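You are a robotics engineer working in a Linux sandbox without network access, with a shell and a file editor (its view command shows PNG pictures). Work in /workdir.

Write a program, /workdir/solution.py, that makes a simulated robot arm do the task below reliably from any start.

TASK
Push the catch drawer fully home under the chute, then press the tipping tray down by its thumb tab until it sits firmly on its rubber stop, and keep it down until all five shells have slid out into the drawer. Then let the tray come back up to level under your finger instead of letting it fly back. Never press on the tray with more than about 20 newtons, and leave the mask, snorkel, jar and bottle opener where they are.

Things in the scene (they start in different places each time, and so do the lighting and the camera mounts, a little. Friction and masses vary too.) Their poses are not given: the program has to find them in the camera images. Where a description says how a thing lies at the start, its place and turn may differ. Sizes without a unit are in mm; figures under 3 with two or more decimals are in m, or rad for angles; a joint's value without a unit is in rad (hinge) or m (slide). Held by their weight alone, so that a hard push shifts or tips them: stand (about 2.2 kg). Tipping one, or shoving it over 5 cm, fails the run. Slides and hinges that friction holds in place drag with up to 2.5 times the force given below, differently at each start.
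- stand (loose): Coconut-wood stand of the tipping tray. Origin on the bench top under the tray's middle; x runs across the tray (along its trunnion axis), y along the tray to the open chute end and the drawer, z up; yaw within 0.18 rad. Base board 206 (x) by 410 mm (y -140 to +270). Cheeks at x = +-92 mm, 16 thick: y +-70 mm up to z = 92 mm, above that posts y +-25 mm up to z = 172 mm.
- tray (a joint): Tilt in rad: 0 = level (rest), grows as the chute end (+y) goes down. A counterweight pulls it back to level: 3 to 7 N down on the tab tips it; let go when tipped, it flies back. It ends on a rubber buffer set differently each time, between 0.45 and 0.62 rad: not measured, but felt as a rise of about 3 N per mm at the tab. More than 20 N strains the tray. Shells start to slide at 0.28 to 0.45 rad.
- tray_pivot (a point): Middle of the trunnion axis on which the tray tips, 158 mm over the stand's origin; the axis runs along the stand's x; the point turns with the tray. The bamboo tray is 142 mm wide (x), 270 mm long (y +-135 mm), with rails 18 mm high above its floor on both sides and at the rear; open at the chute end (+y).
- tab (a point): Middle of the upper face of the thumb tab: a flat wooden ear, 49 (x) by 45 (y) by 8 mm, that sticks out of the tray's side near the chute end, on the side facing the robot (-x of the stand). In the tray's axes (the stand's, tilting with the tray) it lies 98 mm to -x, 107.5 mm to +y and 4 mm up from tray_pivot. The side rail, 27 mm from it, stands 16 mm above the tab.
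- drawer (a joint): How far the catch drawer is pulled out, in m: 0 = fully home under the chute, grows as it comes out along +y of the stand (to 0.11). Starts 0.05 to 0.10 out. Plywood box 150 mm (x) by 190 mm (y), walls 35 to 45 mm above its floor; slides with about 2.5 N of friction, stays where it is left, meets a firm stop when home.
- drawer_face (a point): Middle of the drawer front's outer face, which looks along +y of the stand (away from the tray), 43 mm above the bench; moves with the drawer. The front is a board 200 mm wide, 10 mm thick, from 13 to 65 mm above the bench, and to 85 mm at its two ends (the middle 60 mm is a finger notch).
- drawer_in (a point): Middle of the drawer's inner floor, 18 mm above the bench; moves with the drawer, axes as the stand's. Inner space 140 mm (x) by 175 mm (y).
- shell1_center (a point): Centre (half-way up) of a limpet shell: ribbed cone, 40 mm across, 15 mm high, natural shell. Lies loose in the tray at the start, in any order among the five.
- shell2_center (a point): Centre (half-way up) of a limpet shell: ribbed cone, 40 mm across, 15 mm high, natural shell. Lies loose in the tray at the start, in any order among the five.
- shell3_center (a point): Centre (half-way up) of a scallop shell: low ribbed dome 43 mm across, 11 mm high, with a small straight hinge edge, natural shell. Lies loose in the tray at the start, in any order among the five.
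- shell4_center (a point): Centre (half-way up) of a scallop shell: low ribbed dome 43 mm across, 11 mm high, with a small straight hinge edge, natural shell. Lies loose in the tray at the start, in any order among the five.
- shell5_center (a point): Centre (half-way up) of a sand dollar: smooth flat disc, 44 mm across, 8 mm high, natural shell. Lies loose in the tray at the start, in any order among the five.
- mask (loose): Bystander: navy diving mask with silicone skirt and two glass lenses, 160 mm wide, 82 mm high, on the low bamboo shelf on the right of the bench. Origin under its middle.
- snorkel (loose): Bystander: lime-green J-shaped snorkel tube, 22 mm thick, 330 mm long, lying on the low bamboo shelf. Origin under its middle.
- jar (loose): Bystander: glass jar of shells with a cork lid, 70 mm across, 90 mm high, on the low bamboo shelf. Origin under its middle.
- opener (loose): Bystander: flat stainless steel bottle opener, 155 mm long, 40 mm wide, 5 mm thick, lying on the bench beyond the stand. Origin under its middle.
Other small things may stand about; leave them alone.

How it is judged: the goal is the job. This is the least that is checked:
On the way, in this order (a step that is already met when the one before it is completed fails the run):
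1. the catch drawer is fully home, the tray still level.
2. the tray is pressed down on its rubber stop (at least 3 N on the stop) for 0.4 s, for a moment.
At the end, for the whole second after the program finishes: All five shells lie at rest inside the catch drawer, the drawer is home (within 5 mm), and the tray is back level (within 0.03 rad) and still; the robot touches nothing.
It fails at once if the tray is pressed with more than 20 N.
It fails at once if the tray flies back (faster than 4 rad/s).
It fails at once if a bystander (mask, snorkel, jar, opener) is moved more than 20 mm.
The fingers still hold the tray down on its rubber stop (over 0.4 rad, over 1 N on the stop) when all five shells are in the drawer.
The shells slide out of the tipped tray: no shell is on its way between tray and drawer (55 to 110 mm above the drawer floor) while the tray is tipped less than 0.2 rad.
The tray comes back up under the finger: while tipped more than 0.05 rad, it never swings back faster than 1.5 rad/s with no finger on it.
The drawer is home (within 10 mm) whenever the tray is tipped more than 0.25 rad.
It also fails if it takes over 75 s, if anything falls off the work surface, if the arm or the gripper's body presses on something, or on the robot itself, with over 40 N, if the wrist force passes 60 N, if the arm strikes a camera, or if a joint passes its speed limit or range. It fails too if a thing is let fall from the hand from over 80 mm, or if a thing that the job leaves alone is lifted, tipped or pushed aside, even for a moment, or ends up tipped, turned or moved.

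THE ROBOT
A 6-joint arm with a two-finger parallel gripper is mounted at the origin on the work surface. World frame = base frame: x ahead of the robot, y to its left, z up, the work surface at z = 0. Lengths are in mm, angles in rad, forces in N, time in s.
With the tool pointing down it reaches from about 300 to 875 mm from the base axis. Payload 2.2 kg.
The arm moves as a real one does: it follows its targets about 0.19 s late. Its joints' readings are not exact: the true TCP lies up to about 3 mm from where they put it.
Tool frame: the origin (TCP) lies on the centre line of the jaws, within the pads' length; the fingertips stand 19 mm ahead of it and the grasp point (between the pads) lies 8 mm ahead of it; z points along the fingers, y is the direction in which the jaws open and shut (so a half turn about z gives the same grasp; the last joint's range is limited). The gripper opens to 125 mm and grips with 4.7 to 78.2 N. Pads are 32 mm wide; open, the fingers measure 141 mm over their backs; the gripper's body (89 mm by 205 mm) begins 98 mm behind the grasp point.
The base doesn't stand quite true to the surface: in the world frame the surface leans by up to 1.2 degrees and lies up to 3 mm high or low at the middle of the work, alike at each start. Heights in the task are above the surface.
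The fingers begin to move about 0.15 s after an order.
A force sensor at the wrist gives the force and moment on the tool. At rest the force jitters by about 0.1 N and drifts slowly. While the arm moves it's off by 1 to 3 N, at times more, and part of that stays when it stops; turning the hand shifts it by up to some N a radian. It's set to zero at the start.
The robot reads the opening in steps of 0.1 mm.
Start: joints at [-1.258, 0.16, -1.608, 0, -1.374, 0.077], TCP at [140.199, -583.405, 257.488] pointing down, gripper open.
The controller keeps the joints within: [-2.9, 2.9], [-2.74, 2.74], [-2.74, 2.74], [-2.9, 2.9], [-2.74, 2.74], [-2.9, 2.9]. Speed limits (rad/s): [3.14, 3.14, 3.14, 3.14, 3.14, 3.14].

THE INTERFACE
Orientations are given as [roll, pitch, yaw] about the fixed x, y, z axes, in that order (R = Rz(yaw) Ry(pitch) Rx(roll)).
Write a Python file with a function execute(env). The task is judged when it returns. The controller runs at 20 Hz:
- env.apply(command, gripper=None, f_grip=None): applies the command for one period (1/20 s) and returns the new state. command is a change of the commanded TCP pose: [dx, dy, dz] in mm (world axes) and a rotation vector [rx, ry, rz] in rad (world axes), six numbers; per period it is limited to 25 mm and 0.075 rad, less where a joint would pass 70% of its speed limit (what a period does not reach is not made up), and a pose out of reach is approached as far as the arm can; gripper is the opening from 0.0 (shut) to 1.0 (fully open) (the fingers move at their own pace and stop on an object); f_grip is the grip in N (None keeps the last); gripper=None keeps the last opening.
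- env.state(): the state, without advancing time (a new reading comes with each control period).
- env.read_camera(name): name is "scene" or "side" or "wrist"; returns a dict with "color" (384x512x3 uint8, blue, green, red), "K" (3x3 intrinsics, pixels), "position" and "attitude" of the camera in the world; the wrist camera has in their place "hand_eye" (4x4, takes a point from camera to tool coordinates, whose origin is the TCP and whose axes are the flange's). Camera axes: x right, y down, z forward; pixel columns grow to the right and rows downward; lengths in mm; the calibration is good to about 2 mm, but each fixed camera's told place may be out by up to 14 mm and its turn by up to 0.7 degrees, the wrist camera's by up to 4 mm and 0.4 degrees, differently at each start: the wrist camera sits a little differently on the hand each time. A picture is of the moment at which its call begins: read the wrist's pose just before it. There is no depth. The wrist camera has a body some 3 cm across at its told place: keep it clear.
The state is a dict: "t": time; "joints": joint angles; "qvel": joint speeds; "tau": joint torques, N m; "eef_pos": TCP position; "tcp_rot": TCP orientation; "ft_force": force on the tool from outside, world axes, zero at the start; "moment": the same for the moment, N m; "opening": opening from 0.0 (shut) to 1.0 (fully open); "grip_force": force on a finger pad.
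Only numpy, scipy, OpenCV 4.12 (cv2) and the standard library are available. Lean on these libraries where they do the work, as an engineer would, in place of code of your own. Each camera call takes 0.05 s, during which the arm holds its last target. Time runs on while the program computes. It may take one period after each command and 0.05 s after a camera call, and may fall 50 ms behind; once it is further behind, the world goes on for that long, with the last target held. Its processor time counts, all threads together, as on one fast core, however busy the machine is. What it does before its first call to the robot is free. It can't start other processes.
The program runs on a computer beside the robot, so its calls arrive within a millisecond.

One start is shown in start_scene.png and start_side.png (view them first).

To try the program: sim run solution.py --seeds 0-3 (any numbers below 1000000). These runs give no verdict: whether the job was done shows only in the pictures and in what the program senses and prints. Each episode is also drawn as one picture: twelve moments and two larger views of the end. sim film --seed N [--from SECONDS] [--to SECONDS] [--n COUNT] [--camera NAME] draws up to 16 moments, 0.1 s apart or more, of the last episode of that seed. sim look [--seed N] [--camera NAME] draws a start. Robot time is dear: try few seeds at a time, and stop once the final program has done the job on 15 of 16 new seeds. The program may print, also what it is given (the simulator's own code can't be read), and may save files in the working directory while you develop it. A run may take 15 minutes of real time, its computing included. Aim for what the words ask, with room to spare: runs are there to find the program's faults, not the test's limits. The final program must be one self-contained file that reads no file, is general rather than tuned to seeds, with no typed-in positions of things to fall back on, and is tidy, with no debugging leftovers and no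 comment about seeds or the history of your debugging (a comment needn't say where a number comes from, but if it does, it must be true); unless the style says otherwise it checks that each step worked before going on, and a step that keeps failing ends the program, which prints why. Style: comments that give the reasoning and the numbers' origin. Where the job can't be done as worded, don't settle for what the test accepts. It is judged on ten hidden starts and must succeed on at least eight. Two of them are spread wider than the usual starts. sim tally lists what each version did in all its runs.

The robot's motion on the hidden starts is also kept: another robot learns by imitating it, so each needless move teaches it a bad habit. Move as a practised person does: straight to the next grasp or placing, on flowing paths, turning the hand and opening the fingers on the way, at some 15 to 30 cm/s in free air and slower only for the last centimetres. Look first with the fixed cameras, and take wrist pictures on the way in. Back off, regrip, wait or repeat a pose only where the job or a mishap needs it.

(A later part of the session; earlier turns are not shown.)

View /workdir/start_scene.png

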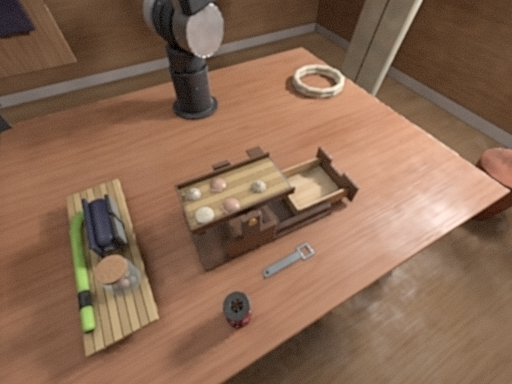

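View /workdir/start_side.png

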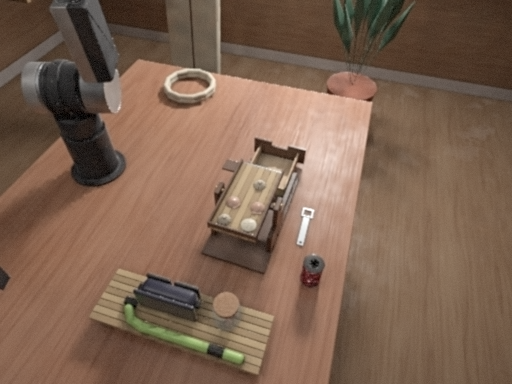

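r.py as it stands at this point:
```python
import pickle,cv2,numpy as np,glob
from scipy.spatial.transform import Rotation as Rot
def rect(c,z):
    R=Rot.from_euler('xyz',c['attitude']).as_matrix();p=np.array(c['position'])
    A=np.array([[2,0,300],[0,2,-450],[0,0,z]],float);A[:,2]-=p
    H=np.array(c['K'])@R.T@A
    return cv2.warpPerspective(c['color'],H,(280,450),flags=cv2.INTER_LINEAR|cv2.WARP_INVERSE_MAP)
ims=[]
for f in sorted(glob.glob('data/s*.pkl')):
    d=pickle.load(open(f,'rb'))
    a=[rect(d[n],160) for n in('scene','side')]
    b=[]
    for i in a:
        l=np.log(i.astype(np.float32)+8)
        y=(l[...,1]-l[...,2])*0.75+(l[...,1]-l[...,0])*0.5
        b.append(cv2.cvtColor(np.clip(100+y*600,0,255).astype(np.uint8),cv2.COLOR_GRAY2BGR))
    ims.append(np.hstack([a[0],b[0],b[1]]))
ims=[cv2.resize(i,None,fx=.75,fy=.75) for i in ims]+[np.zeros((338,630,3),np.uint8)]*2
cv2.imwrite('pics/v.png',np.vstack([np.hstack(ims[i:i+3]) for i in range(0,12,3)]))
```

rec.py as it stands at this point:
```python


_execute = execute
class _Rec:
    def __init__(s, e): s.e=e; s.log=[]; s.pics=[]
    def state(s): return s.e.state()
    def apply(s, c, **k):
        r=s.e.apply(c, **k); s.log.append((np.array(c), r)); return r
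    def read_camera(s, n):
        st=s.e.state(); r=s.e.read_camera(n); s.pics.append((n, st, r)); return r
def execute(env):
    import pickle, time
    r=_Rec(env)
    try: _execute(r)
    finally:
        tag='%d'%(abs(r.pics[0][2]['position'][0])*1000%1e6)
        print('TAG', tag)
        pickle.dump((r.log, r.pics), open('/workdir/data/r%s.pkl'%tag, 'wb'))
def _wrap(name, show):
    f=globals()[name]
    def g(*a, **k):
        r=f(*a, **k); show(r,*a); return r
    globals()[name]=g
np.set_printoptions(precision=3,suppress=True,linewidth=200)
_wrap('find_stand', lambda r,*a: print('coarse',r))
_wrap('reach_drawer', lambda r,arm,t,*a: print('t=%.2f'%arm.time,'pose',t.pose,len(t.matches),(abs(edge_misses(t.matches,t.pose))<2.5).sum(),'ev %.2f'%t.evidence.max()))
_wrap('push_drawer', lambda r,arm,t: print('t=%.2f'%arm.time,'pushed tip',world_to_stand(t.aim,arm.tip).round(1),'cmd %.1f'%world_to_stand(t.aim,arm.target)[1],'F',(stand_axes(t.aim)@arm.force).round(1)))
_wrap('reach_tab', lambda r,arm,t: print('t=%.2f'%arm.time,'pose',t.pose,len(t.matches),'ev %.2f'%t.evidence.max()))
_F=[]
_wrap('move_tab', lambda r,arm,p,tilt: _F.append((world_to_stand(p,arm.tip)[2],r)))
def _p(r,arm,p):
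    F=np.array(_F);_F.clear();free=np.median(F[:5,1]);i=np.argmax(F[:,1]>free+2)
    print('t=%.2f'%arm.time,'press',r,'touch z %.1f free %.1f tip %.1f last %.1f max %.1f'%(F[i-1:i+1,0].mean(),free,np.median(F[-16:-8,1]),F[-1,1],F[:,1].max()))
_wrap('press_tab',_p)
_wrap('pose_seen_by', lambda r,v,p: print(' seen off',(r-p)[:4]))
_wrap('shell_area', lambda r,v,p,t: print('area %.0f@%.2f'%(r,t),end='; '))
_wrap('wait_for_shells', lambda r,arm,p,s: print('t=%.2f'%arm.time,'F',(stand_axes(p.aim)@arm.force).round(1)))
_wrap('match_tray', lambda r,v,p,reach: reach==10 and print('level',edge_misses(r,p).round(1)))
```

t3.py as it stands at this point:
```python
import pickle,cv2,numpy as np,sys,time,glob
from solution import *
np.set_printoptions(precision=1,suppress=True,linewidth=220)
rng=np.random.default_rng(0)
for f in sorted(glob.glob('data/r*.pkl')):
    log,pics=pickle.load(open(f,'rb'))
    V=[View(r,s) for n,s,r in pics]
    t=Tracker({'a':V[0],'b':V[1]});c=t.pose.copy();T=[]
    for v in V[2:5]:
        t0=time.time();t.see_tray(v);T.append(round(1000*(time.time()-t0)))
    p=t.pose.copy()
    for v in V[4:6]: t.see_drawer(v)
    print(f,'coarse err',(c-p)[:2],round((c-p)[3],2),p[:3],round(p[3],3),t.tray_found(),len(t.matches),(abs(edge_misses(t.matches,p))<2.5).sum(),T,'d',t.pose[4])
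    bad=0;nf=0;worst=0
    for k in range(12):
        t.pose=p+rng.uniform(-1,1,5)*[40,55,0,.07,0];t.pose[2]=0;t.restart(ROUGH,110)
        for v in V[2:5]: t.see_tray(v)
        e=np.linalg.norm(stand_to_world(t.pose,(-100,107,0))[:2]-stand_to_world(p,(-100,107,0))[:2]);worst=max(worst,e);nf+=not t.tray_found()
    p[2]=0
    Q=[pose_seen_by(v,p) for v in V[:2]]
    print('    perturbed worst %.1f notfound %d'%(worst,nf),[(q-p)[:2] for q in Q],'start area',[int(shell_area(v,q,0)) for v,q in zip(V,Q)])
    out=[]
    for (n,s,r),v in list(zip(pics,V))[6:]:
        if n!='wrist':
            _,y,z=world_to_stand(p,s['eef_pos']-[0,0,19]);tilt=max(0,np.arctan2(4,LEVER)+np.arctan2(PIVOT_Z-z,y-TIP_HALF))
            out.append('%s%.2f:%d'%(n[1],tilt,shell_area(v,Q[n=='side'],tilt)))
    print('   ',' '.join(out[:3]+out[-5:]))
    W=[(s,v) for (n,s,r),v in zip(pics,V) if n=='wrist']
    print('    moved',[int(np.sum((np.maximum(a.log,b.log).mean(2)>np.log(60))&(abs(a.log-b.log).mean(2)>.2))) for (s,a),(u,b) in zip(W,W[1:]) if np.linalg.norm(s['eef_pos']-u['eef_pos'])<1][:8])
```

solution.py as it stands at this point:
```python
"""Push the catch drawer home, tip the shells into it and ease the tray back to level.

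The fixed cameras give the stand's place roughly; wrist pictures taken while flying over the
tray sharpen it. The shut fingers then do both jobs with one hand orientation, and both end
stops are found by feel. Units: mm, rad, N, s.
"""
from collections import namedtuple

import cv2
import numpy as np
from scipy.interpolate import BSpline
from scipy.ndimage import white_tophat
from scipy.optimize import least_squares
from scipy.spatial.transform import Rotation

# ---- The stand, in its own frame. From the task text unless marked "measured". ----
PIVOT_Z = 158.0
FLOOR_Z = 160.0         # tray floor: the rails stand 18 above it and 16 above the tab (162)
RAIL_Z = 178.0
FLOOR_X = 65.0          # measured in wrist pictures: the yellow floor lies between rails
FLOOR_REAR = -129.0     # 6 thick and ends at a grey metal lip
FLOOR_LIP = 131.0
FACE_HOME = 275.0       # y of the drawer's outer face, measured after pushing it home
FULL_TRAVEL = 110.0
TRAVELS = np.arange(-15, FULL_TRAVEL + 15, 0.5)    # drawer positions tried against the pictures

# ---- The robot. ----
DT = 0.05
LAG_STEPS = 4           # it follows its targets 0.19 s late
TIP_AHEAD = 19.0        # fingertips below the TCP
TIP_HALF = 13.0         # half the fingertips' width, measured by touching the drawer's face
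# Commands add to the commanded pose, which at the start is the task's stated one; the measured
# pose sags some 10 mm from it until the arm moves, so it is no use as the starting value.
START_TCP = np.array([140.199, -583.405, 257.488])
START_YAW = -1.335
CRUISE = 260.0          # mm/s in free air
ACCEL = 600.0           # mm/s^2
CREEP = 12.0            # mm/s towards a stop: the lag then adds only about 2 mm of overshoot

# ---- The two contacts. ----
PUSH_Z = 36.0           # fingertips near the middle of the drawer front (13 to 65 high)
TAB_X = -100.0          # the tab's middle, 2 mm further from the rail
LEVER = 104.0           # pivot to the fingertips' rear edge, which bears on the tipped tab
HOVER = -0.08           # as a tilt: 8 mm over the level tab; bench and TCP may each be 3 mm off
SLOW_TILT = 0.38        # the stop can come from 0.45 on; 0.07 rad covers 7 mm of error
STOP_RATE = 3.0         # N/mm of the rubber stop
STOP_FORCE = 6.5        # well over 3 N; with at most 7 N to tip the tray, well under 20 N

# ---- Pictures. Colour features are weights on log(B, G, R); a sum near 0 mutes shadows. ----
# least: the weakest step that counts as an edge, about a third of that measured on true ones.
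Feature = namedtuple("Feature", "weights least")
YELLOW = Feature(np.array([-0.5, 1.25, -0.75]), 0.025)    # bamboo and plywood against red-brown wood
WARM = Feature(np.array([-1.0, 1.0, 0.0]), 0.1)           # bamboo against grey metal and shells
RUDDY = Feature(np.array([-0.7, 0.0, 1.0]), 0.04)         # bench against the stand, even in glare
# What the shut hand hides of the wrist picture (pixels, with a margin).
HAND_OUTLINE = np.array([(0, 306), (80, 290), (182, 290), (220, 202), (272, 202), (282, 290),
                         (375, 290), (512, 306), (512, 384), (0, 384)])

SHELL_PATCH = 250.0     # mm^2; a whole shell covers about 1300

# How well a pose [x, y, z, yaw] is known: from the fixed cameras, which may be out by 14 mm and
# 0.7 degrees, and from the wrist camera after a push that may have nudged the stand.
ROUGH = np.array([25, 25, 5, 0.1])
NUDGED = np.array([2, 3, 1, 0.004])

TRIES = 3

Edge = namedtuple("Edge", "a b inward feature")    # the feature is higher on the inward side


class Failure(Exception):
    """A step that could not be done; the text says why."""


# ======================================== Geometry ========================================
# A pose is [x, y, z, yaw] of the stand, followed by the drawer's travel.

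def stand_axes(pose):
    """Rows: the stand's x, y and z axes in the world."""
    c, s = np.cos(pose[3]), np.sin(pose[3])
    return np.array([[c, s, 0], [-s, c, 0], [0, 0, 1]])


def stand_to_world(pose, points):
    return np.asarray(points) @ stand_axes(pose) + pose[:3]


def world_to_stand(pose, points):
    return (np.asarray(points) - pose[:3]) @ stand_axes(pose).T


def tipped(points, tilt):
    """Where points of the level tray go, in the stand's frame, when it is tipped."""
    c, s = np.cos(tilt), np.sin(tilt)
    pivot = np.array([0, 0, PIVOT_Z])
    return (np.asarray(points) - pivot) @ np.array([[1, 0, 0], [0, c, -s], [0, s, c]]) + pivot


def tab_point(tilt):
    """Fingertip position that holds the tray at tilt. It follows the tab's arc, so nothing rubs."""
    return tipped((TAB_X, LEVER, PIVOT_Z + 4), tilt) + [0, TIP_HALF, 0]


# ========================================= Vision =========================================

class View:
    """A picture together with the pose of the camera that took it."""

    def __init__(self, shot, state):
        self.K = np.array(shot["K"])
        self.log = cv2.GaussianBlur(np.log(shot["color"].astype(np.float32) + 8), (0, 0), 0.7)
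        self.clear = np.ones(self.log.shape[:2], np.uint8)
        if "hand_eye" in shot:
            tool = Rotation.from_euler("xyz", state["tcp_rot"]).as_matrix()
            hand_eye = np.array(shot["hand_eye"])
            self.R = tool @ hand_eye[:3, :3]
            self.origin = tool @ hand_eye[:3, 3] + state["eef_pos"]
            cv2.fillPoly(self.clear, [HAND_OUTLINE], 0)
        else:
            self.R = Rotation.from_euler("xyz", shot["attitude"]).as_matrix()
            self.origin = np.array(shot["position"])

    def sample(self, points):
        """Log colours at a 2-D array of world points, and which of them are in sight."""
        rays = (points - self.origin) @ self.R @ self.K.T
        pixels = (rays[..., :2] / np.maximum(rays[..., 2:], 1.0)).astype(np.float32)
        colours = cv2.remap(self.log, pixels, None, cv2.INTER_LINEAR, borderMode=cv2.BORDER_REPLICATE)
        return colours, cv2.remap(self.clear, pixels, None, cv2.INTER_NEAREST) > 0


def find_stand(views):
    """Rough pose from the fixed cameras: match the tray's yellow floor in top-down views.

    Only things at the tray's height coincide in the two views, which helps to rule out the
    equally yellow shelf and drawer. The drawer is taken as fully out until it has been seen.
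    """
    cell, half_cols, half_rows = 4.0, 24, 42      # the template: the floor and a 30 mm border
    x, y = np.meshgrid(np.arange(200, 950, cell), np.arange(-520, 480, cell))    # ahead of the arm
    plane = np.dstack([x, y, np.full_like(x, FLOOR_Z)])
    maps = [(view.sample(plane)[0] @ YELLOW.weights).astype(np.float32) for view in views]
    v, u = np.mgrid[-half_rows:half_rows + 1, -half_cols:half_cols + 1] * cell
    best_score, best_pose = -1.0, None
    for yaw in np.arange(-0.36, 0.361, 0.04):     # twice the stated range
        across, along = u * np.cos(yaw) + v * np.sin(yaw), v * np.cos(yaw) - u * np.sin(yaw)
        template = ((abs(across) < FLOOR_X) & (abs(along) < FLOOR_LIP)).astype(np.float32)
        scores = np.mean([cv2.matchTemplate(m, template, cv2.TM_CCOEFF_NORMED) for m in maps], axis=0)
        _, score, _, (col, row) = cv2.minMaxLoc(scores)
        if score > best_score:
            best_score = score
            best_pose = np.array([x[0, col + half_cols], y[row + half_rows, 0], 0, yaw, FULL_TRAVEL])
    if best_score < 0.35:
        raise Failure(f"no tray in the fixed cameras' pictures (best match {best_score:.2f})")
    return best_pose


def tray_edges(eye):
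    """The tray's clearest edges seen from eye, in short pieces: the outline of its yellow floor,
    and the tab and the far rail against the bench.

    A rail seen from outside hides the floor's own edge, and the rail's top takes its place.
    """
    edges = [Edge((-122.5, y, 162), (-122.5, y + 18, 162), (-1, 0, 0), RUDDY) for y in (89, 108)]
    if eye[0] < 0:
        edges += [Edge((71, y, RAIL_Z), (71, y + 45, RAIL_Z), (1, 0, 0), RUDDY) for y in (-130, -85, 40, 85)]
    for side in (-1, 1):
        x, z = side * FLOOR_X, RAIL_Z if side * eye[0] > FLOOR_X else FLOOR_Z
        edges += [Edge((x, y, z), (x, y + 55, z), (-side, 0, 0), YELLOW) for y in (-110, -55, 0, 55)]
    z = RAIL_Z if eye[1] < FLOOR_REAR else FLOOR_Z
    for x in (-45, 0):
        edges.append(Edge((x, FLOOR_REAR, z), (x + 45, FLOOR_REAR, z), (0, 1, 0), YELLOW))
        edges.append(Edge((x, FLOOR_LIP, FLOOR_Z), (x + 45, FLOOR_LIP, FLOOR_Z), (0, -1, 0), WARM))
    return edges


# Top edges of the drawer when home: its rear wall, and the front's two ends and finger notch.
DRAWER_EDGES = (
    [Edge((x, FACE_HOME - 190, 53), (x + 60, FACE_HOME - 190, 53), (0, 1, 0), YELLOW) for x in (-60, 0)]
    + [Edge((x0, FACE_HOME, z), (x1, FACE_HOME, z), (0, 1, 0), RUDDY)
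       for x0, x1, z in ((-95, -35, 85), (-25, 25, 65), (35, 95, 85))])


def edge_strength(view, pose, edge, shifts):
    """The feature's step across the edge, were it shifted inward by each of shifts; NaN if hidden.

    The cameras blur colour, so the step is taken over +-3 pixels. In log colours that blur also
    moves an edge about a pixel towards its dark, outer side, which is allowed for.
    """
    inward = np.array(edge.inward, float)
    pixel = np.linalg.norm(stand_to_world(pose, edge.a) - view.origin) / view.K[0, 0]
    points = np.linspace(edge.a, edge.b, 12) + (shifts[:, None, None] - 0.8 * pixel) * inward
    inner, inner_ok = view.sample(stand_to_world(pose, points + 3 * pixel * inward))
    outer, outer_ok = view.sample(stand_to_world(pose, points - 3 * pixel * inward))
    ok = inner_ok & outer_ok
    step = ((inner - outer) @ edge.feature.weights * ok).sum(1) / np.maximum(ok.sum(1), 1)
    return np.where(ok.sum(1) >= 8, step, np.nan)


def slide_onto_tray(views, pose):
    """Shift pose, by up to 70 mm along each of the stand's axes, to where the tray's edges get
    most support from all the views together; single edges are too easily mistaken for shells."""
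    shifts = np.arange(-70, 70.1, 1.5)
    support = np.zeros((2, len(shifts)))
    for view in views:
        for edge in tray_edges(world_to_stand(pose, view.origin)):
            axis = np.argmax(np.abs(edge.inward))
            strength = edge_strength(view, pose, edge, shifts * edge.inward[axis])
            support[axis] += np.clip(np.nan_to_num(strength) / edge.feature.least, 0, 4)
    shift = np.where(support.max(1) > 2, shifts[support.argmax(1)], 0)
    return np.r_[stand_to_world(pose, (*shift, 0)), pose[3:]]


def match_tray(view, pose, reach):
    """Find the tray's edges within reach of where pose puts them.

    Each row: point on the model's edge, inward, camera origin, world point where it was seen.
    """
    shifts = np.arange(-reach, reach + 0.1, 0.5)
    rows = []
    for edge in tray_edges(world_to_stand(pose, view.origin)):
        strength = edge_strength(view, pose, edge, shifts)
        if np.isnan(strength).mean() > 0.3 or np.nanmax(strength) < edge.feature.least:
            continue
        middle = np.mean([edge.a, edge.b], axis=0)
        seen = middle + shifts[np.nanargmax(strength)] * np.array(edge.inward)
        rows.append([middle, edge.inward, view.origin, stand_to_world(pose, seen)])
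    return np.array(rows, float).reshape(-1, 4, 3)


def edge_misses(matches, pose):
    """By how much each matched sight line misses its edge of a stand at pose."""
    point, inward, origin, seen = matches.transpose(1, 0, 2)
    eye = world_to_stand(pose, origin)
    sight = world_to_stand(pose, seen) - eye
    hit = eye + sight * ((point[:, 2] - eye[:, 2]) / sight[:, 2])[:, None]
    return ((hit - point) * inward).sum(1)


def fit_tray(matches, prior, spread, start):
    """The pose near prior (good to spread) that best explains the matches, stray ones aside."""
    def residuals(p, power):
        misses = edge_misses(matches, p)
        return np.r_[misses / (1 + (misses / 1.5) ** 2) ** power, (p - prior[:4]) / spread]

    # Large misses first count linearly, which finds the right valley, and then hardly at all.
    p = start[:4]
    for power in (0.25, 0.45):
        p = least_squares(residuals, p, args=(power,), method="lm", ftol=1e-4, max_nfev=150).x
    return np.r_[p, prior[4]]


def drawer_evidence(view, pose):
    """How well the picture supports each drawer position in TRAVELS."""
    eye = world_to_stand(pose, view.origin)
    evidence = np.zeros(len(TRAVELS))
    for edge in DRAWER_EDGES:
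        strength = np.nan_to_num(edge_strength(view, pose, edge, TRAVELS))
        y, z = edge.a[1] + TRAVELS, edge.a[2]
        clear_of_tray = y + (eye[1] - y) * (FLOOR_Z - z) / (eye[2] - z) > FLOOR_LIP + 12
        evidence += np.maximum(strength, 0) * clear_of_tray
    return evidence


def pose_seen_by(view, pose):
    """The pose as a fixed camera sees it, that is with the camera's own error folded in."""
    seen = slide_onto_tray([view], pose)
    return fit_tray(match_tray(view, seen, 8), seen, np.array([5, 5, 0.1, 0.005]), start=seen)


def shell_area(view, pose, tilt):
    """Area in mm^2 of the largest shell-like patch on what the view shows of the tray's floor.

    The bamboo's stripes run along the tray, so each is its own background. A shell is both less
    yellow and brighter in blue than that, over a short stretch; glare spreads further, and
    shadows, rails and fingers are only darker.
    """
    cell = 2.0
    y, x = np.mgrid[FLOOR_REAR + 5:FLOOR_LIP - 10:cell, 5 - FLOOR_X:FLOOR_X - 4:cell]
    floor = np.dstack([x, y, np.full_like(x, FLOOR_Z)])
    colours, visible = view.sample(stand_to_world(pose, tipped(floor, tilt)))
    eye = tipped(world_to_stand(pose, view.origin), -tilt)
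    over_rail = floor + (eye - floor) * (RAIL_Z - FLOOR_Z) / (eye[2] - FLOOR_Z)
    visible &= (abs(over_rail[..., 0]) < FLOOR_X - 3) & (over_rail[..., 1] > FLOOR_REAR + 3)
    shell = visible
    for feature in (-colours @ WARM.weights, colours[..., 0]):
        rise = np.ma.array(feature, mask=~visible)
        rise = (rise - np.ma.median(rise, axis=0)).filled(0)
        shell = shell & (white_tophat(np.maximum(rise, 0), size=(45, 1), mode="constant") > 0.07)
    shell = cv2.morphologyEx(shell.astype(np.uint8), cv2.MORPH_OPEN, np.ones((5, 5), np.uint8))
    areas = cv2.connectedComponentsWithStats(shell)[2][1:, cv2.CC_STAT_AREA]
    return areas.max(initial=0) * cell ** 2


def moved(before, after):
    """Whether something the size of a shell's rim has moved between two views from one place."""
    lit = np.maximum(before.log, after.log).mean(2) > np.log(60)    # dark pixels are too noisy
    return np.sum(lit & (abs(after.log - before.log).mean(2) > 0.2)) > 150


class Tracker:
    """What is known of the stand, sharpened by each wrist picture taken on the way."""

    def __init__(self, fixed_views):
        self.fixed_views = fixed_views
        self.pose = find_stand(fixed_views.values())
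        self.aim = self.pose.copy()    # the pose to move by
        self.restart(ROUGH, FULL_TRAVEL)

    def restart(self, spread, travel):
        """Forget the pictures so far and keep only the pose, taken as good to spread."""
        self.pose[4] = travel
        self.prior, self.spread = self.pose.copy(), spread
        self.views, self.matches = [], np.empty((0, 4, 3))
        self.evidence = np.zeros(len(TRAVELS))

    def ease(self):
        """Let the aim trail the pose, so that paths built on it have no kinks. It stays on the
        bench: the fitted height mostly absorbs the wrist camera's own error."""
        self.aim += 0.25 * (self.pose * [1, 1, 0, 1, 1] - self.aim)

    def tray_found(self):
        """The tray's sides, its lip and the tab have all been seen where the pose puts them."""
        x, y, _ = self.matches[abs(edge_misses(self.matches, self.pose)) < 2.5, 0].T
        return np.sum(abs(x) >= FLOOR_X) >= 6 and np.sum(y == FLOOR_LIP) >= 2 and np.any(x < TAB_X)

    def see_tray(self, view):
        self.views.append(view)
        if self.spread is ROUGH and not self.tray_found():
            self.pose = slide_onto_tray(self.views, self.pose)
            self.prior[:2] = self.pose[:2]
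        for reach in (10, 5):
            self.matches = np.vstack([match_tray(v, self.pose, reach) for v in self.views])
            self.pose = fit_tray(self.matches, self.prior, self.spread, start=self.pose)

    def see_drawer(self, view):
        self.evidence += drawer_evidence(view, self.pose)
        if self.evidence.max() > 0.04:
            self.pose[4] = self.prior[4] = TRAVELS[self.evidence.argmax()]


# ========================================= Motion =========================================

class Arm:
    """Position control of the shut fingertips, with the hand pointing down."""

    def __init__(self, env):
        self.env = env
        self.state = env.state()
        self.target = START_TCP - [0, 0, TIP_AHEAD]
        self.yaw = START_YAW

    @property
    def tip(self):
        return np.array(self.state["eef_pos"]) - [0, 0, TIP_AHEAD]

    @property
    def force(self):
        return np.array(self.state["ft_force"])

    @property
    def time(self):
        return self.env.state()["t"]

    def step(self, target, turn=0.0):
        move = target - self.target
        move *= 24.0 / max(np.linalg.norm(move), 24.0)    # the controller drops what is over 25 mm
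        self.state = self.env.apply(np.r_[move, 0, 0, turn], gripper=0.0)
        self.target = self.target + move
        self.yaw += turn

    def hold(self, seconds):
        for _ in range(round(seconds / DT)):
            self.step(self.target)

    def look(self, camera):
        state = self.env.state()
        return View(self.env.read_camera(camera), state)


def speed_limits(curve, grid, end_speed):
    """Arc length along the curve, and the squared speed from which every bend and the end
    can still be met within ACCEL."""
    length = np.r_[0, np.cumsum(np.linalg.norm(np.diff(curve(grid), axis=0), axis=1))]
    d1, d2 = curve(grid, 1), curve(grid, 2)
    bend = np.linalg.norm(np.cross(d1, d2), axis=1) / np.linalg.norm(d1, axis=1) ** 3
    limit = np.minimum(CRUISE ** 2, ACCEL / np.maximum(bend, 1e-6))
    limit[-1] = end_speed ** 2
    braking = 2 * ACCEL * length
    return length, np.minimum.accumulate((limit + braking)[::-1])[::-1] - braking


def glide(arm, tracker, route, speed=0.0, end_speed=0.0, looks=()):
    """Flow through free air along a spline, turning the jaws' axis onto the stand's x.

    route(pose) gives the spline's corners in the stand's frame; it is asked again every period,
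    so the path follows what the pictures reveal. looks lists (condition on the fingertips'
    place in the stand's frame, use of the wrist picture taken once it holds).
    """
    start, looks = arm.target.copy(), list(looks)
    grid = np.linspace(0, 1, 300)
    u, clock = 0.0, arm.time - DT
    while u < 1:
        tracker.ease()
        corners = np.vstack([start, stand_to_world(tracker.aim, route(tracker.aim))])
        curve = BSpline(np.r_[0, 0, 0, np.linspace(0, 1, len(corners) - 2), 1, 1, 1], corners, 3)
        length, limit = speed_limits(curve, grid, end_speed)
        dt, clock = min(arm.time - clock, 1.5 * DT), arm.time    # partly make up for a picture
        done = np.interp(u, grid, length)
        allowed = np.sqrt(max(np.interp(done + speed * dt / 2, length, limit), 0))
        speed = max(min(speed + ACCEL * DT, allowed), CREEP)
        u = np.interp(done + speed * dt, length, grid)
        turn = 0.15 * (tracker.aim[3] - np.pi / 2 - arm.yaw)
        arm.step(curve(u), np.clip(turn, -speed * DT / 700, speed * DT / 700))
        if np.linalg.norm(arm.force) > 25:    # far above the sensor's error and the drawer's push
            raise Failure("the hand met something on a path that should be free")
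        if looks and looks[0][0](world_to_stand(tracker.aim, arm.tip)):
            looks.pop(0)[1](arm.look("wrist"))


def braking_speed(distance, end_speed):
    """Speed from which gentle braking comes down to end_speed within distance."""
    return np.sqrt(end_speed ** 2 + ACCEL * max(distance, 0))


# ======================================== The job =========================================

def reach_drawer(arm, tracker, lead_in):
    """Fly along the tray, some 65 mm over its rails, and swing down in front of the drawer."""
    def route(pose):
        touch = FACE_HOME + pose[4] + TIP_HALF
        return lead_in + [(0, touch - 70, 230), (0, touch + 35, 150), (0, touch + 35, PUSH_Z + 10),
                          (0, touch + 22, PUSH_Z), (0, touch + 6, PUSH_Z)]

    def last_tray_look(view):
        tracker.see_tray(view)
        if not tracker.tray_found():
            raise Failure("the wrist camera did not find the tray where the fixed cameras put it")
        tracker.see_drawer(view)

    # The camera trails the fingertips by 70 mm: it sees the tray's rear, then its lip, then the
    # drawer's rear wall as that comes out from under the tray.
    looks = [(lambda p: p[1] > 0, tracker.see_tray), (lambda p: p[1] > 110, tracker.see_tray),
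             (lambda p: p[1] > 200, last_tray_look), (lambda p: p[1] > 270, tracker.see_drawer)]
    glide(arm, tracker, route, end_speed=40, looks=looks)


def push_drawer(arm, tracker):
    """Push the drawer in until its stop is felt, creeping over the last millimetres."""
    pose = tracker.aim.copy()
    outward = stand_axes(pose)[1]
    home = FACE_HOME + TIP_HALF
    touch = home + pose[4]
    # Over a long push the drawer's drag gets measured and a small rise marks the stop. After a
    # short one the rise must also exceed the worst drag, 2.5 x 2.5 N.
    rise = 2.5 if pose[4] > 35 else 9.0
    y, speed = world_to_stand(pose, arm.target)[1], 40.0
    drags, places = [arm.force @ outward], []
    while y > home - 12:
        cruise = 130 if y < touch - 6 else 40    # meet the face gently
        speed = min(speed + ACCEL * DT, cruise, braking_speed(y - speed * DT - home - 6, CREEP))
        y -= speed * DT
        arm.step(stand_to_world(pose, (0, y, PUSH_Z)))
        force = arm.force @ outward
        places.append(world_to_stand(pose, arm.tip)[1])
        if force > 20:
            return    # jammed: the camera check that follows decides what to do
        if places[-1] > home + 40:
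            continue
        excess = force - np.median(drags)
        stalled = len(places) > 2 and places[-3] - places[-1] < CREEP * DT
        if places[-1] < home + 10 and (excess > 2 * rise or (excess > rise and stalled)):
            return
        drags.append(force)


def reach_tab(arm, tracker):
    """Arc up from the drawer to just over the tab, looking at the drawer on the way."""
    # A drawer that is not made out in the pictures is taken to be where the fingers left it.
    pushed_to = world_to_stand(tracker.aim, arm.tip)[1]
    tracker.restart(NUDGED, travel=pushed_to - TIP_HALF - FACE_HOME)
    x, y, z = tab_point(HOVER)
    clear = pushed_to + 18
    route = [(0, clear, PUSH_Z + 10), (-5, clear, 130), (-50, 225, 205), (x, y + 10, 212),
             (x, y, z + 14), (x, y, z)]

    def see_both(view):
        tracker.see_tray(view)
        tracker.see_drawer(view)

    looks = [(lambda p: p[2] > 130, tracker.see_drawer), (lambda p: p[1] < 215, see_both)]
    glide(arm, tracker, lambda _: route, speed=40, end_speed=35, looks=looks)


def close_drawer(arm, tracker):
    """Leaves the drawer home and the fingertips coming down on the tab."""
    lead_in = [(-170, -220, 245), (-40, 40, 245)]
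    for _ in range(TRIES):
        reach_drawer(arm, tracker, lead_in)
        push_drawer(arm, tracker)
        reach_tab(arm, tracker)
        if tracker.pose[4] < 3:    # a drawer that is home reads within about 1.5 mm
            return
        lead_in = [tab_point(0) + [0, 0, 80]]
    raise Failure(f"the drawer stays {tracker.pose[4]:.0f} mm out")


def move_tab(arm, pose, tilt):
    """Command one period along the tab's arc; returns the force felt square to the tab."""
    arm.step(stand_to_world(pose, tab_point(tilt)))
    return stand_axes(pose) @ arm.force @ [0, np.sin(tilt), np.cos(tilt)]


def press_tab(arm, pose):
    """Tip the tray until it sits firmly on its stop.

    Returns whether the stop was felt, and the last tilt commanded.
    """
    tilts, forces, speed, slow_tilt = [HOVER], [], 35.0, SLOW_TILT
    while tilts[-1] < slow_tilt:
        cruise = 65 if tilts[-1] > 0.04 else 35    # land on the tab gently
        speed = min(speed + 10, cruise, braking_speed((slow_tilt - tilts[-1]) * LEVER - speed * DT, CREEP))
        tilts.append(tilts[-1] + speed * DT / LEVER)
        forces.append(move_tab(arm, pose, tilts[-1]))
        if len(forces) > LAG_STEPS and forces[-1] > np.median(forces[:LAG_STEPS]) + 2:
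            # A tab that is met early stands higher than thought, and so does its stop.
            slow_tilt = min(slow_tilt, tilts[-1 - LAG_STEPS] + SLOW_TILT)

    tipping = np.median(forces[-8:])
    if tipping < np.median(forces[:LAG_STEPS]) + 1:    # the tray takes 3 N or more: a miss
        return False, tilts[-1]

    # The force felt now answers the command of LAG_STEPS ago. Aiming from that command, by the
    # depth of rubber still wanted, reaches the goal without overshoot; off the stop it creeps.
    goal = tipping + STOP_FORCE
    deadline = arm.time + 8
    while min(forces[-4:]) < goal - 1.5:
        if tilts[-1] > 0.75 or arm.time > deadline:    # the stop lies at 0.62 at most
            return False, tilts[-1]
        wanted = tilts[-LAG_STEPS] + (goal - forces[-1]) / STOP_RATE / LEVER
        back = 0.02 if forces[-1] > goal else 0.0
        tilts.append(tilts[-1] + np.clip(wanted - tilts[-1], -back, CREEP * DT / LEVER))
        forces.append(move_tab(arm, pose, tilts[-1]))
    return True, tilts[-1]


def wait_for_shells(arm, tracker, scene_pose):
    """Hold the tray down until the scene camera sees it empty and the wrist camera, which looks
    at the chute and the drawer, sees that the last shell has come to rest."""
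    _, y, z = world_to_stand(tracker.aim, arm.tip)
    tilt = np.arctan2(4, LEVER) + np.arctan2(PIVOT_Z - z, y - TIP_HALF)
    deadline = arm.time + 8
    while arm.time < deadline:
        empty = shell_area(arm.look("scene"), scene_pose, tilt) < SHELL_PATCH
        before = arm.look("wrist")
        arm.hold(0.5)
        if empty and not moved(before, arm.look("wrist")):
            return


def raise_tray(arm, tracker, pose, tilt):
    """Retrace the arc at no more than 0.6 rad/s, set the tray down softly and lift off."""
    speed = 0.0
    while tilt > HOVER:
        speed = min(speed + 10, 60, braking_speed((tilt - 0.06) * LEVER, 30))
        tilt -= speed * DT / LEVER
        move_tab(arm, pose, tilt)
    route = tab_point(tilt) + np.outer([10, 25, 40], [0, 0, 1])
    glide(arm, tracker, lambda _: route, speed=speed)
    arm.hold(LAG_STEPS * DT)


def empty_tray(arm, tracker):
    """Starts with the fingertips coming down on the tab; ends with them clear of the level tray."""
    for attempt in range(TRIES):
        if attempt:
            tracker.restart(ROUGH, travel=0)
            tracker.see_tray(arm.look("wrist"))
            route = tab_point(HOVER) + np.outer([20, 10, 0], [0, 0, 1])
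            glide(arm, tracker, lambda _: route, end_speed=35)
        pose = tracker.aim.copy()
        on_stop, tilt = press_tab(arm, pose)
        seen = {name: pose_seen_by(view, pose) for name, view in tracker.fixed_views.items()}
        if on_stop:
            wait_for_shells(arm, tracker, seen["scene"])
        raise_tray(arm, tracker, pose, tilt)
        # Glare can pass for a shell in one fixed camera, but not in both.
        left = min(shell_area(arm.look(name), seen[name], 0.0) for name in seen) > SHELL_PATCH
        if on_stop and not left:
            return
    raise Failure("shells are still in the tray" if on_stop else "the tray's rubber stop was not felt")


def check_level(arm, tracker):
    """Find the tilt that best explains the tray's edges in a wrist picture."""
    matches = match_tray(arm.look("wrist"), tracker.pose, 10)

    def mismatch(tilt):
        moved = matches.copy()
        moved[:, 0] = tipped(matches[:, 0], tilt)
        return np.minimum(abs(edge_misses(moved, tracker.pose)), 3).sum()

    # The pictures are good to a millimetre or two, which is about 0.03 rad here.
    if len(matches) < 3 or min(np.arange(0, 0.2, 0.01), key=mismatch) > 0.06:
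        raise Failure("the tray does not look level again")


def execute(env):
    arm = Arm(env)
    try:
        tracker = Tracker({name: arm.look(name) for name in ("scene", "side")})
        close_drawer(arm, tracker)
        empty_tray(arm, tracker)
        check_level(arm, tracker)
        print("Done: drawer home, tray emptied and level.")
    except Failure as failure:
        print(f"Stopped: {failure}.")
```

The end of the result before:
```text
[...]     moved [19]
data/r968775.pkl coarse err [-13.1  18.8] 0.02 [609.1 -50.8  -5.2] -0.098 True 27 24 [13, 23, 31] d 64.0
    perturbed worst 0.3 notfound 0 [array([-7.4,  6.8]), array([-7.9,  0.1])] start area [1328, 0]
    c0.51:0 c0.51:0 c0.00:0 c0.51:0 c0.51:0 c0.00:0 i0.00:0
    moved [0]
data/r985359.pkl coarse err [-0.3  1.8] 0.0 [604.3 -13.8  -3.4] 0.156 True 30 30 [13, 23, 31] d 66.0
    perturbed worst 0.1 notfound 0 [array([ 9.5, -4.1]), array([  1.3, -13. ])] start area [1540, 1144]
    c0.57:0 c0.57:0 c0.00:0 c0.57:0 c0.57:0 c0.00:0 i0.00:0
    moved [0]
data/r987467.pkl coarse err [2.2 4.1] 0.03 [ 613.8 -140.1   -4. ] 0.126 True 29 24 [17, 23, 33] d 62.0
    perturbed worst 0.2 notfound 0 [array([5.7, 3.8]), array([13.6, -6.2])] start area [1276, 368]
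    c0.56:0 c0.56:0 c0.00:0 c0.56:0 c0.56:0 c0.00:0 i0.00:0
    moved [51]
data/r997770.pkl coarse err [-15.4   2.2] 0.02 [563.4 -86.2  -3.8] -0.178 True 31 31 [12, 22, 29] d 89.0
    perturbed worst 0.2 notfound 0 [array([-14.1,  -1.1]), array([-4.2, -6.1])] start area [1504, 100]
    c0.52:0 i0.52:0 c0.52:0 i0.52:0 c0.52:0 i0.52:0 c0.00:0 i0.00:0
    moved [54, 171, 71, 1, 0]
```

```bash
cd /workdir; python3 - <<'E'
s=open('solution.py').read()
def R(a,b):
    global s
    assert s.count(a)==1,a
    s=s.replace(a,b)
def B(a,b,t):
    global s
    i=s.index(a);j=s.index(b,i)
    s=s[:i]+t+s[j:]
B("    def __init__(self, fixed_views)","        self.aim = self","""    def __init__(self, scene, side):
        self.scene = scene
        # The yellow drawer next to the lip can draw the match some centimetres along the tray;
        # the tray's edges put that right.
        rough = find_stand([scene, side])
        self.pose = np.mean([pose_seen_by(view, rough) for view in (scene, side)], axis=0)
""")
R("seen, np.array([5, 5, 0.1, 0.005]), start=seen)","seen, np.array([5, 5, 0.1, 0.02]), start=seen)")
R('Tracker({name: arm.look(name) for name in ("scene", "side")})','Tracker(arm.look("scene"), arm.look("side"))')
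B("        seen = {name","    raise Failure(\"shells are","""        scene_pose = pose_seen_by(tracker.scene, pose)
        if on_stop:
            wait_for_shells(arm, pose, scene_pose)
        raise_tray(arm, tracker, pose, tilt)
        if on_stop and shell_area(arm.look("scene"), scene_pose, 0.0) < SHELL_PATCH:
            return
""")
R("def wait_for_shells(arm, tracker, scene_pose)","def wait_for_shells(arm, pose, scene_pose)")
R("_, y, z = world_to_stand(tracker.aim, arm.tip)","_, y, z = world_to_stand(pose, arm.tip)")
R("0.2)) > 150","0.2)) > 300")
open('solution.py','w').write(s)
E
sed -i 's/stand_axes(p.aim)@/stand_axes(p)@/' rec.py
sed -i "s/Tracker({'a':V\[0\],'b':V\[1\]})/Tracker(V[0],V[1])/" t3.py; OMP_NUM_THREADS=1 python3 t3.py | grep -E 'coarse|pertu'
python3 - <<'E'
from solution import *
import pickle,glob,time
np.set_printoptions(precision=2,suppress=True)
for f in sorted(glob.glob('data/s*.pkl')):
    d=pickle.load(open(f,'rb'));t=time.time();V=[View(d[n],None) for n in('scene','side')];T=Tracker(*V);t=time.time()-t;r=find_stand(V)
    print(r[:4],[pose_seen_by(v,r)[[0,1,3]] for v in V],round(t,3))
E
```

```text
data/r11615.pkl coarse err [-6.9 -3.6] 0.0 [ 517.  -150.8   -9.5] -0.155 True 29 29 [13, 21, 29] d 79.0
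    perturbed worst 0.2 notfound 0 [array([-11.5,   0.8]), array([-1.8, -8.3])] start area [1324, 856]
data/r13748.pkl coarse err [-2.9  1.1] 0.01 [551.4   2.   -6.4] -0.084 True 31 31 [12, 21, 30] d 50.5
    perturbed worst 0.2 notfound 0 [array([0.3, 0.4]), array([-5.7,  2.1])] start area [1292, 1048]
data/r1560.pkl coarse err [  6.5 -10. ] -0.02 [585.3 -92.6  -5. ] 0.096 True 29 25 [12, 22, 31] d 92.0
    perturbed worst 0.4 notfound 0 [array([14.6, -3.8]), array([ -1.7, -16. ])] start area [1412, 0]
data/r1721.pkl coarse err [3.3 0.5] -0.01 [ 502.3 -151.2   -3.7] -0.129 True 31 31 [13, 22, 30] d 61.5
    perturbed worst 0.2 notfound 0 [array([0.1, 0.9]), array([6.9, 7.3])] start area [1504, 0]
data/r964087.pkl coarse err [-6.9  1.9] 0.01 [545.6 -79.   -4.8] -0.11 True 28 28 [13, 21, 18] d 77.5
    perturbed worst 0.2 notfound 0 [array([-8.3,  3.6]), array([-5.6,  0.4])] start area [1236, 1228]
data/r967685.pkl coarse err [7.5 4.5] 0.0 [544.  -57.6  -6.2] -0.155 True 30 26 [13, 22, 33] d 78.5
    perturbed worst 0.4 notfound 0 [array([0.1, 6.6]), array([14.8,  2.5])] start area [1408, 992]
data/r968775.pkl coarse err [-7.8  3. ] 0.0 [609.2 -50.7  -5.4] -0.098 True 28 25 [13, 24, 33] d 64.0
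    perturbed worst 0.2 notfound 0 [array([-7.3,  6.1]), array([-8.1, -0.4])] start area [1304, 0]
data/r985359.pkl coarse err [ 5.9 -8.5] -0.0 [604.2 -13.9  -3.3] 0.156 True 30 30 [14, 24, 33] d 66.0
    perturbed worst 0.2 notfound 0 [array([ 9.8, -3.8]), array([  1.8, -12.9])] start area [1492, 1144]
data/r987467.pkl coarse err [ 9.  -1.1] 0.0 [ 613.8 -140.4   -4. ] 0.126 True 29 24 [22, 29, 36] d 62.5
    perturbed worst 0.5 notfound 0 [array([5.1, 3.9]), array([11. , -6.5])] start area [1280, 316]
data/r997770.pkl coarse err [-9.5 -4.1] -0.0 [563.4 -86.   -3.9] -0.178 True 31 31 [14, 25, 33] d 88.5
    perturbed worst 0.2 notfound 0 [array([-14.5,  -1.5]), array([-4.4, -6.5])] start area [1504, 120]
[604.   -12.     0.     0.16] [array([614.11, -17.98,   0.15]), array([606.16, -26.83,   0.16])] 0.05
[548.   -84.     0.    -0.16] [array([549.2 , -87.66,  -0.18]), array([558.76, -92.36,  -0.17])] 0.048
[ 616.   -136.      0.      0.16] [array([ 620.68, -136.26,    0.15]), array([ 624.8 , -146.66,    0.11])] 0.049
[544.    16.     0.    -0.08] [array([551.47,   2.25,  -0.07]), array([545.68,   4.13,  -0.07])] 0.047
[536.   -48.     0.    -0.16] [array([544.43, -51.02,  -0.15]), array([558.54, -55.19,  -0.15])] 0.049
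[ 500.   -148.      0.     -0.16] [array([ 505.13, -149.87,   -0.16]), array([ 515.09, -158.81,   -0.15])] 0.049
[ 496.   -140.      0.     -0.16] [array([ 501.63, -158.19,   -0.15]), array([ 509.55, -143.22,   -0.14])] 0.048
[596.   -32.     0.    -0.08] [array([602.19, -44.84,  -0.08]), array([600.74, -50.61,  -0.1 ])] 0.048
[592.   -96.     0.     0.08] [array([600.07, -96.58,   0.08]), array([ 583.45, -108.71,    0.07])] 0.047
[540.   -24.     0.    -0.12] [array([537.45, -75.35,  -0.11]), array([539.98, -78.68,  -0.1 ])] 0.049
```

```bash
cd /workdir; python3 - <<'E'
s=open('solution.py').read()
a="(abs(along) < FLOOR_LIP)).astype(np.float32)\n"
s=s.replace(a,a+"        beyond = along >= FLOOR_LIP               # may be drawer or bench: give it no say\n        template[beyond] = template[~beyond].mean()\n")
s=s.replace("""        # The yellow drawer next to the lip can draw the match some centimetres along the tray;
        # the tray's edges put that right.
""","""        # Shells and the yellow drawer can draw the match some centimetres along the tray; the
        # tray's edges put that right.
""")
open('solution.py','w').write(s)
E
sed 's/^    if best_score < 0.35/    print(round(best_score,2),end=" ")\n&/' solution.py > sx.py
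python3 - <<'E'
from sx import *
import pickle,glob,time
np.set_printoptions(precision=2,suppress=True)
for f in sorted(glob.glob('data/s*.pkl')):
    d=pickle.load(open(f,'rb'));V=[View(d[n],None) for n in('scene','side')];r=find_stand(V)
    print(r[:4],[pose_seen_by(v,r)[[0,1,3]] for v in V])
E
sed -i "s/pickle.dump((r.log, r.pics)/pickle.dump((r.log, r.pics[:40])/; s/^_wrap('pose_seen_by.*/_wrap('moved', lambda r,a,b: print('moved',r,end='; '))/" rec.py
cat solution.py rec.py > dev.py; sim run dev.py --seeds 9-14
```

```text
0.75 [604.   -16.     0.     0.16] [array([613.  , -18.11,   0.16]), array([606.03, -26.83,   0.16])]
0.78 [552.   -84.     0.    -0.16] [array([549.28, -87.56,  -0.18]), array([558.74, -92.36,  -0.17])]
0.75 [ 616.   -136.      0.      0.12] [array([ 619.14, -136.38,    0.13]), array([ 624.86, -146.72,    0.1 ])]
0.79 [544.    12.     0.    -0.08] [array([551.69,   2.28,  -0.07]), array([545.65,   3.9 ,  -0.07])]
0.69 [536.   -48.     0.    -0.16] [array([544.43, -51.02,  -0.15]), array([558.54, -55.19,  -0.15])]
0.76 [ 500.   -152.      0.     -0.16] [array([ 504.57, -149.75,   -0.16]), array([ 515.16, -158.76,   -0.15])]
0.74 [ 496.   -144.      0.     -0.16] [array([ 502.85, -150.29,   -0.15]), array([ 509.69, -142.98,   -0.14])]
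0.76 [596.   -36.     0.    -0.12] [array([597.7 , -42.53,  -0.12]), array([600.74, -50.74,  -0.1 ])]
0.74 [ 592.   -100.      0.      0.08] [array([600.3 , -96.53,   0.07]), array([ 583.26, -108.74,    0.07])]
0.76 [532.   -72.     0.    -0.12] [array([537.83, -75.05,  -0.11]), array([540.05, -78.91,  -0.1 ])]
seed 9: ran (16.1 s)
  peaks (forces smoothed over 0.04 s; joint_speed as a share of its limit): {'wrist_N': 14.01, 'joint_speed': 0.26}
  printed:
    coarse [532.   -72.     0.    -0.12 110.  ]
    level [-1.  -1.  -1.   1.   1.   2.   1.5  2.   2.  -0.5 -0. ]
    level [-0.5  0.   0.5 -0.5 -0.5  1.5  1.   1.   1.  -0.5 -0.5]
    level [-1.  -1.   1.   1.  -0.  -0.5 -0.5  0.  -0.5 -1.   1. ]
    level [ 0.   0.  -0.5  0.  -0.5  1.5  1.   1.5  1.5  0.5  1.5]
    level [ 0.   0.  -0.  -0.5 -0.5 -1.  -1.5  0.5  0.5  1.  -1. ]
    level [ 0.   0.   0.  -2.   0.   0.  -0.5]
    t=5.20 pose [545.361 -78.993  -4.806  -0.108  77.5  ] 29 29 ev 0.24
    t=7.05 pushed tip [  0.  288.8  36.1] cmd 285.2 F [ 0.8  6.9 -0.3]
    level [ 0.  -0.   0.5 -1.  -0.   3.   2. ]
    t=8.85 pose [545.302 -81.35   -4.563  -0.108   0.   ] 7 ev 0.31
    t=11.85 press (True, np.float64(0.5572117742428478)) touch z 160.4 free -1.3 tip 4.6 last 12.9 max 12.9
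    area 0@0.54; moved False; t=12.50 F [-3.3  7.4 10.6]
    area 0@0.00; level [-0.5 -0.  -1.  -0.5  0.5 -2.  -2.5]
    Done: drawer home, tray emptied and level.
    TAG 964087
seed 10: ran (17.35 s)
  peaks (forces smoothed over 0.04 s; joint_speed as a share of its limit): {'wrist_N': 12.61, 'joint_speed': 0.26}
  printed:
    coarse [ 608.   -164.      0.     -0.12  110.  ]
    level [-2.  -1.5  5.   2.   2.   2.   1.   1.   1.   0.   0.5]
    level [-1.  -1.   6.   0.   0.   1.   0.5  0.5  0.5 -1.   0. ]
    level [-2.5 -2.5  0.5 -2.   0.5 -5.   0.  -1.   0.  -0.5  0. ]
    level [-0.5 -0.5  5.5 -0.5 -0.5  1.   0.5  1.   1.5 -1.5 -0.5]
    level [-0.5 -0.5  0.  -2.5 -0.  -6.  -1.5 -0.5  0.5  0.5 -0.5]
    level [-1.  -1.   0.5  0.5 -1.   0.   0.5 -0. ]
    t=5.15 pose [ 614.467 -177.127   -8.045   -0.132   75.   ] 30 28 ev 0.57
    t=7.25 pushed tip [  0.6 287.5  36.1] cmd 282.4 F [ 1.4  8.2 -4.2]
    level [-1.5 -1.   1.  -0.   0.   0.5  0. ]
    t=9.05 pose [ 614.996 -177.428   -8.121   -0.133    0.5  ] 7 ev 0.48
    t=12.95 press (True, np.float64(0.6316024710037511)) touch z 160.1 free -0.8 tip 5.5 last 12.6 max 12.6
    area 0@0.61; moved False; t=13.60 F [-2.1  9.8  8.5]
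    area 0@0.00; level [ 0.  -0.5 -1.  -1.5  0.5  0.5 -1.  -2. ]
    Done: drawer home, tray emptied and level.
    TAG 8369
seed 11: ran (16.35 s)
  peaks (forces smoothed over 0.04 s; joint_speed as a share of its limit): {'wrist_N': 13.52, 'joint_speed': 0.27}
  printed:
    coarse [ 492.   -184.      0.     -0.16  110.  ]
    level [-1.5 -1.5 -1.   3.   2.5 -2.5 -2.5 -3.5  1.   0.5]
    level [-2.5 -2.5 -3.   1.5  0.5 -1.  -0.5 -1.   1.   1. ]
    level [-3.  -3.  -2.  -2.5  1.5  1.   0.  -1.5 -1.5 -1.5  3.5]
    level [-1.  -0.5 -1.  -0.5 -1.  -2.  -2.5 -3.  -3.5  1.   1. ]
    level [ 0.   0.  -0.5 -0.5 -0.5 -1.  -1.5 -2.5 -2.5 -3.   0. ]
    level [-0.5 -0.5 -0.  -1.5 -3.   1.   0.5]
    t=4.80 pose [ 500.485 -173.756   -7.997   -0.175   54.5  ] 28 21 ev 0.47
    t=6.85 pushed tip [  0.2 283.7  36.2] cmd 280.7 F [ 0.7  7.3 -1.5]
    level [ 0.5  0.  -0.5 -1.5 -8.   5.5  5. ]
    t=8.65 pose [ 499.07  -178.425   -8.088   -0.175   -2.   ] 7 ev 0.53
    t=11.50 press (True, np.float64(0.5310260725622156)) touch z 160.1 free -0.0 tip 5.2 last 13.2 max 13.2
    area 0@0.52; moved True; area 0@0.52; moved False; t=12.80 F [-2.9  8.2 10.5]
    area 0@0.00; level [-1.5 -0.   0.   0.   0.  -2.5 -3.  -3.5]
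    Done: drawer home, tray emptied and level.
    TAG 977795
seed 12: ran (16.45 s)
  peaks (forces smoothed over 0.04 s; joint_speed as a share of its limit): {'wrist_N': 12.61, 'joint_speed': 0.25}
  printed:
    coarse [480.    24.     0.    -0.16 110.  ]
    level [ 0.5 -0.  -2.5  1.5 -0.5  0.   0.5  2.5 -1.5 -0.5  2. ]
    level [-0.5 -0.5 -0.   0.  -0.5  0.5  0.5  0.5  0.5 -1.   0. ]
    level [ 0.  -0.  -0.  -0.5 -0.  -0.5 -1.   0.   0.  -0.   0. ]
    level [-0.5 -0.5  0.   0.  -0.5  0.5  0.5  1.   1.   0.5  1.5]
    level [ 0.   0.5 -0.5 -0.5 -0.5 -0.5 -1.5  0.   0.   0.5 -1. ]
    level [-0.5 -0.5 -0.5 -1.5 -2.   0.  -0.5]
    t=5.45 pose [488.15   17.278  -1.277  -0.122  66.   ] 29 29 ev 0.65
    t=7.05 pushed tip [  0.4 290.5  36. ] cmd 287.5 F [1.1 6.5 0.2]
    level [-0.5 -0.5  1.  -0.5 -0.5  0.5  0. ]
    t=8.85 pose [488.581  16.763  -1.14   -0.122   0.5  ] 7 ev 0.38
    t=12.15 press (True, np.float64(0.5805633381590684)) touch z 162.2 free -0.5 tip 5.7 last 12.8 max 12.8
    area 0@0.56; moved False; t=12.80 F [-1.9  6.8 10.9]
    area 0@0.00; level [ 1.  -0.5 -1.   0.  -0.  -1.  -2. ]
    Done: drawer home, tray emptied and level.
    TAG 6729
seed 13: ran (16.65 s)
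  peaks (forces smoothed over 0.04 s; joint_speed as a share of its limit): {'wrist_N': 14.09, 'joint_speed': 0.24}
  printed:
    coarse [ 552. -220.    0.   -0.  110.]
    level [-1.5 -1.5  2.   1.5  1.   1.5  2.  -0.5  0.5]
    level [-0.5 -0.5 -0.5 -0.5  0.5  0.5  1.  -1.  -0.5]
    level [-0.5  0.   1.   0.5 -0.5 -0.5 -1.  -0.5 -4.   0.   0. ]
    level [-1.  -0.5 -0.  -0.5  0.5  1.   1.5  0.   1. ]
    level [ 0.   0.5  0.  -0.5 -0.  -1.  -1.5  0.  -0.   1.  -1. ]
    level [-0.  -0.   0.   0.  -1.5 -0.  -0.5 -1. ]
    t=4.80 pose [ 558.915 -226.245   -5.628    0.003   82.5  ] 28 28 ev 0.34
    t=6.80 pushed tip [  0.6 289.8  35.6] cmd 283.8 F [ 1.3 10.7 -5.4]
    level [-1.  -1.   1.  -0.5 -0.5  0.5  0. ]
    t=8.60 pose [ 559.318 -226.459   -5.686    0.003    1.   ] 7 ev 0.44
    t=12.30 press (True, np.float64(0.619650711657739)) touch z 158.6 free -0.5 tip 5.6 last 14.5 max 14.5
    area 0@0.61; moved False; t=12.95 F [-0.8 10.5 10. ]
    area 0@0.00; level [ 0.   0.  -1.   0.   0.5 -0.5 -1.5]
    Done: drawer home, tray emptied and level.
    TAG 966322
seed 14: ran (16.8 s)
  peaks (forces smoothed over 0.04 s; joint_speed as a share of its limit): {'wrist_N': 12.58, 'joint_speed': 0.17}
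  printed:
    coarse [648.   -76.     0.     0.12 110.  ]
    level [-0.5 -0.5  7.   2.   1.5  0.5  0.5  1.   0.5  0.5  0.5]
    level [-0.5 -0.   7.5 -0.5 -0.5  0.5  0.5  1.   0.5  0.  -0.5]
    level [ 0.  -0.5 -0.   0.5 -0.5 -0.5 -0.5  0.  -0.  -0.  -1.5]
    level [-0.5 -0.5  7.  -0.  -0.5  1.   1.   1.   1.  -0.5 -1. ]
    level [ 0.  -0.  -0.5 -0.  -0.5 -1.  -1.  -0.   0.   0.5 -0.5]
    level [-1.5 -1.5  0.5 -1.5 -0.   0.5  0. ]
    t=5.45 pose [652.782 -79.37   -4.419   0.125  81.5  ] 28 28 ev 0.29
    t=7.35 pushed tip [ -0.  288.3  36. ] cmd 285.0 F [ 1.4  7.  -0.7]
    level [-1.5 -1.5 10.   0.5 -1.   0.  -0.5]
    t=9.15 pose [653.79  -78.77   -4.593   0.124   0.5  ] 6 ev 0.32
    t=12.50 press (True, np.float64(0.573633171624921)) touch z 160.3 free -1.0 tip 5.1 last 12.1 max 12.1
    area 0@0.56; moved False; t=13.15 F [-2.   8.1  9.7]
    area 0@0.00; level [ 0.5 -1.  -1.   0.5  0.  -0.5 -1. ]
    Done: drawer home, tray emptied and level.
    TAG 969858
seed 9 drawn, picture: /workdir/pics/film_34_9.png
seed 10 drawn, picture: /workdir/pics/film_34_10.png
seed 11 drawn, picture: /workdir/pics/film_34_11.png
seed 12 drawn, picture: /workdir/pics/film_34_12.png
seed 13 drawn, picture: /workdir/pics/film_34_13.png
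seed 14 drawn, picture: /workdir/pics/film_34_14.png
6 run
```

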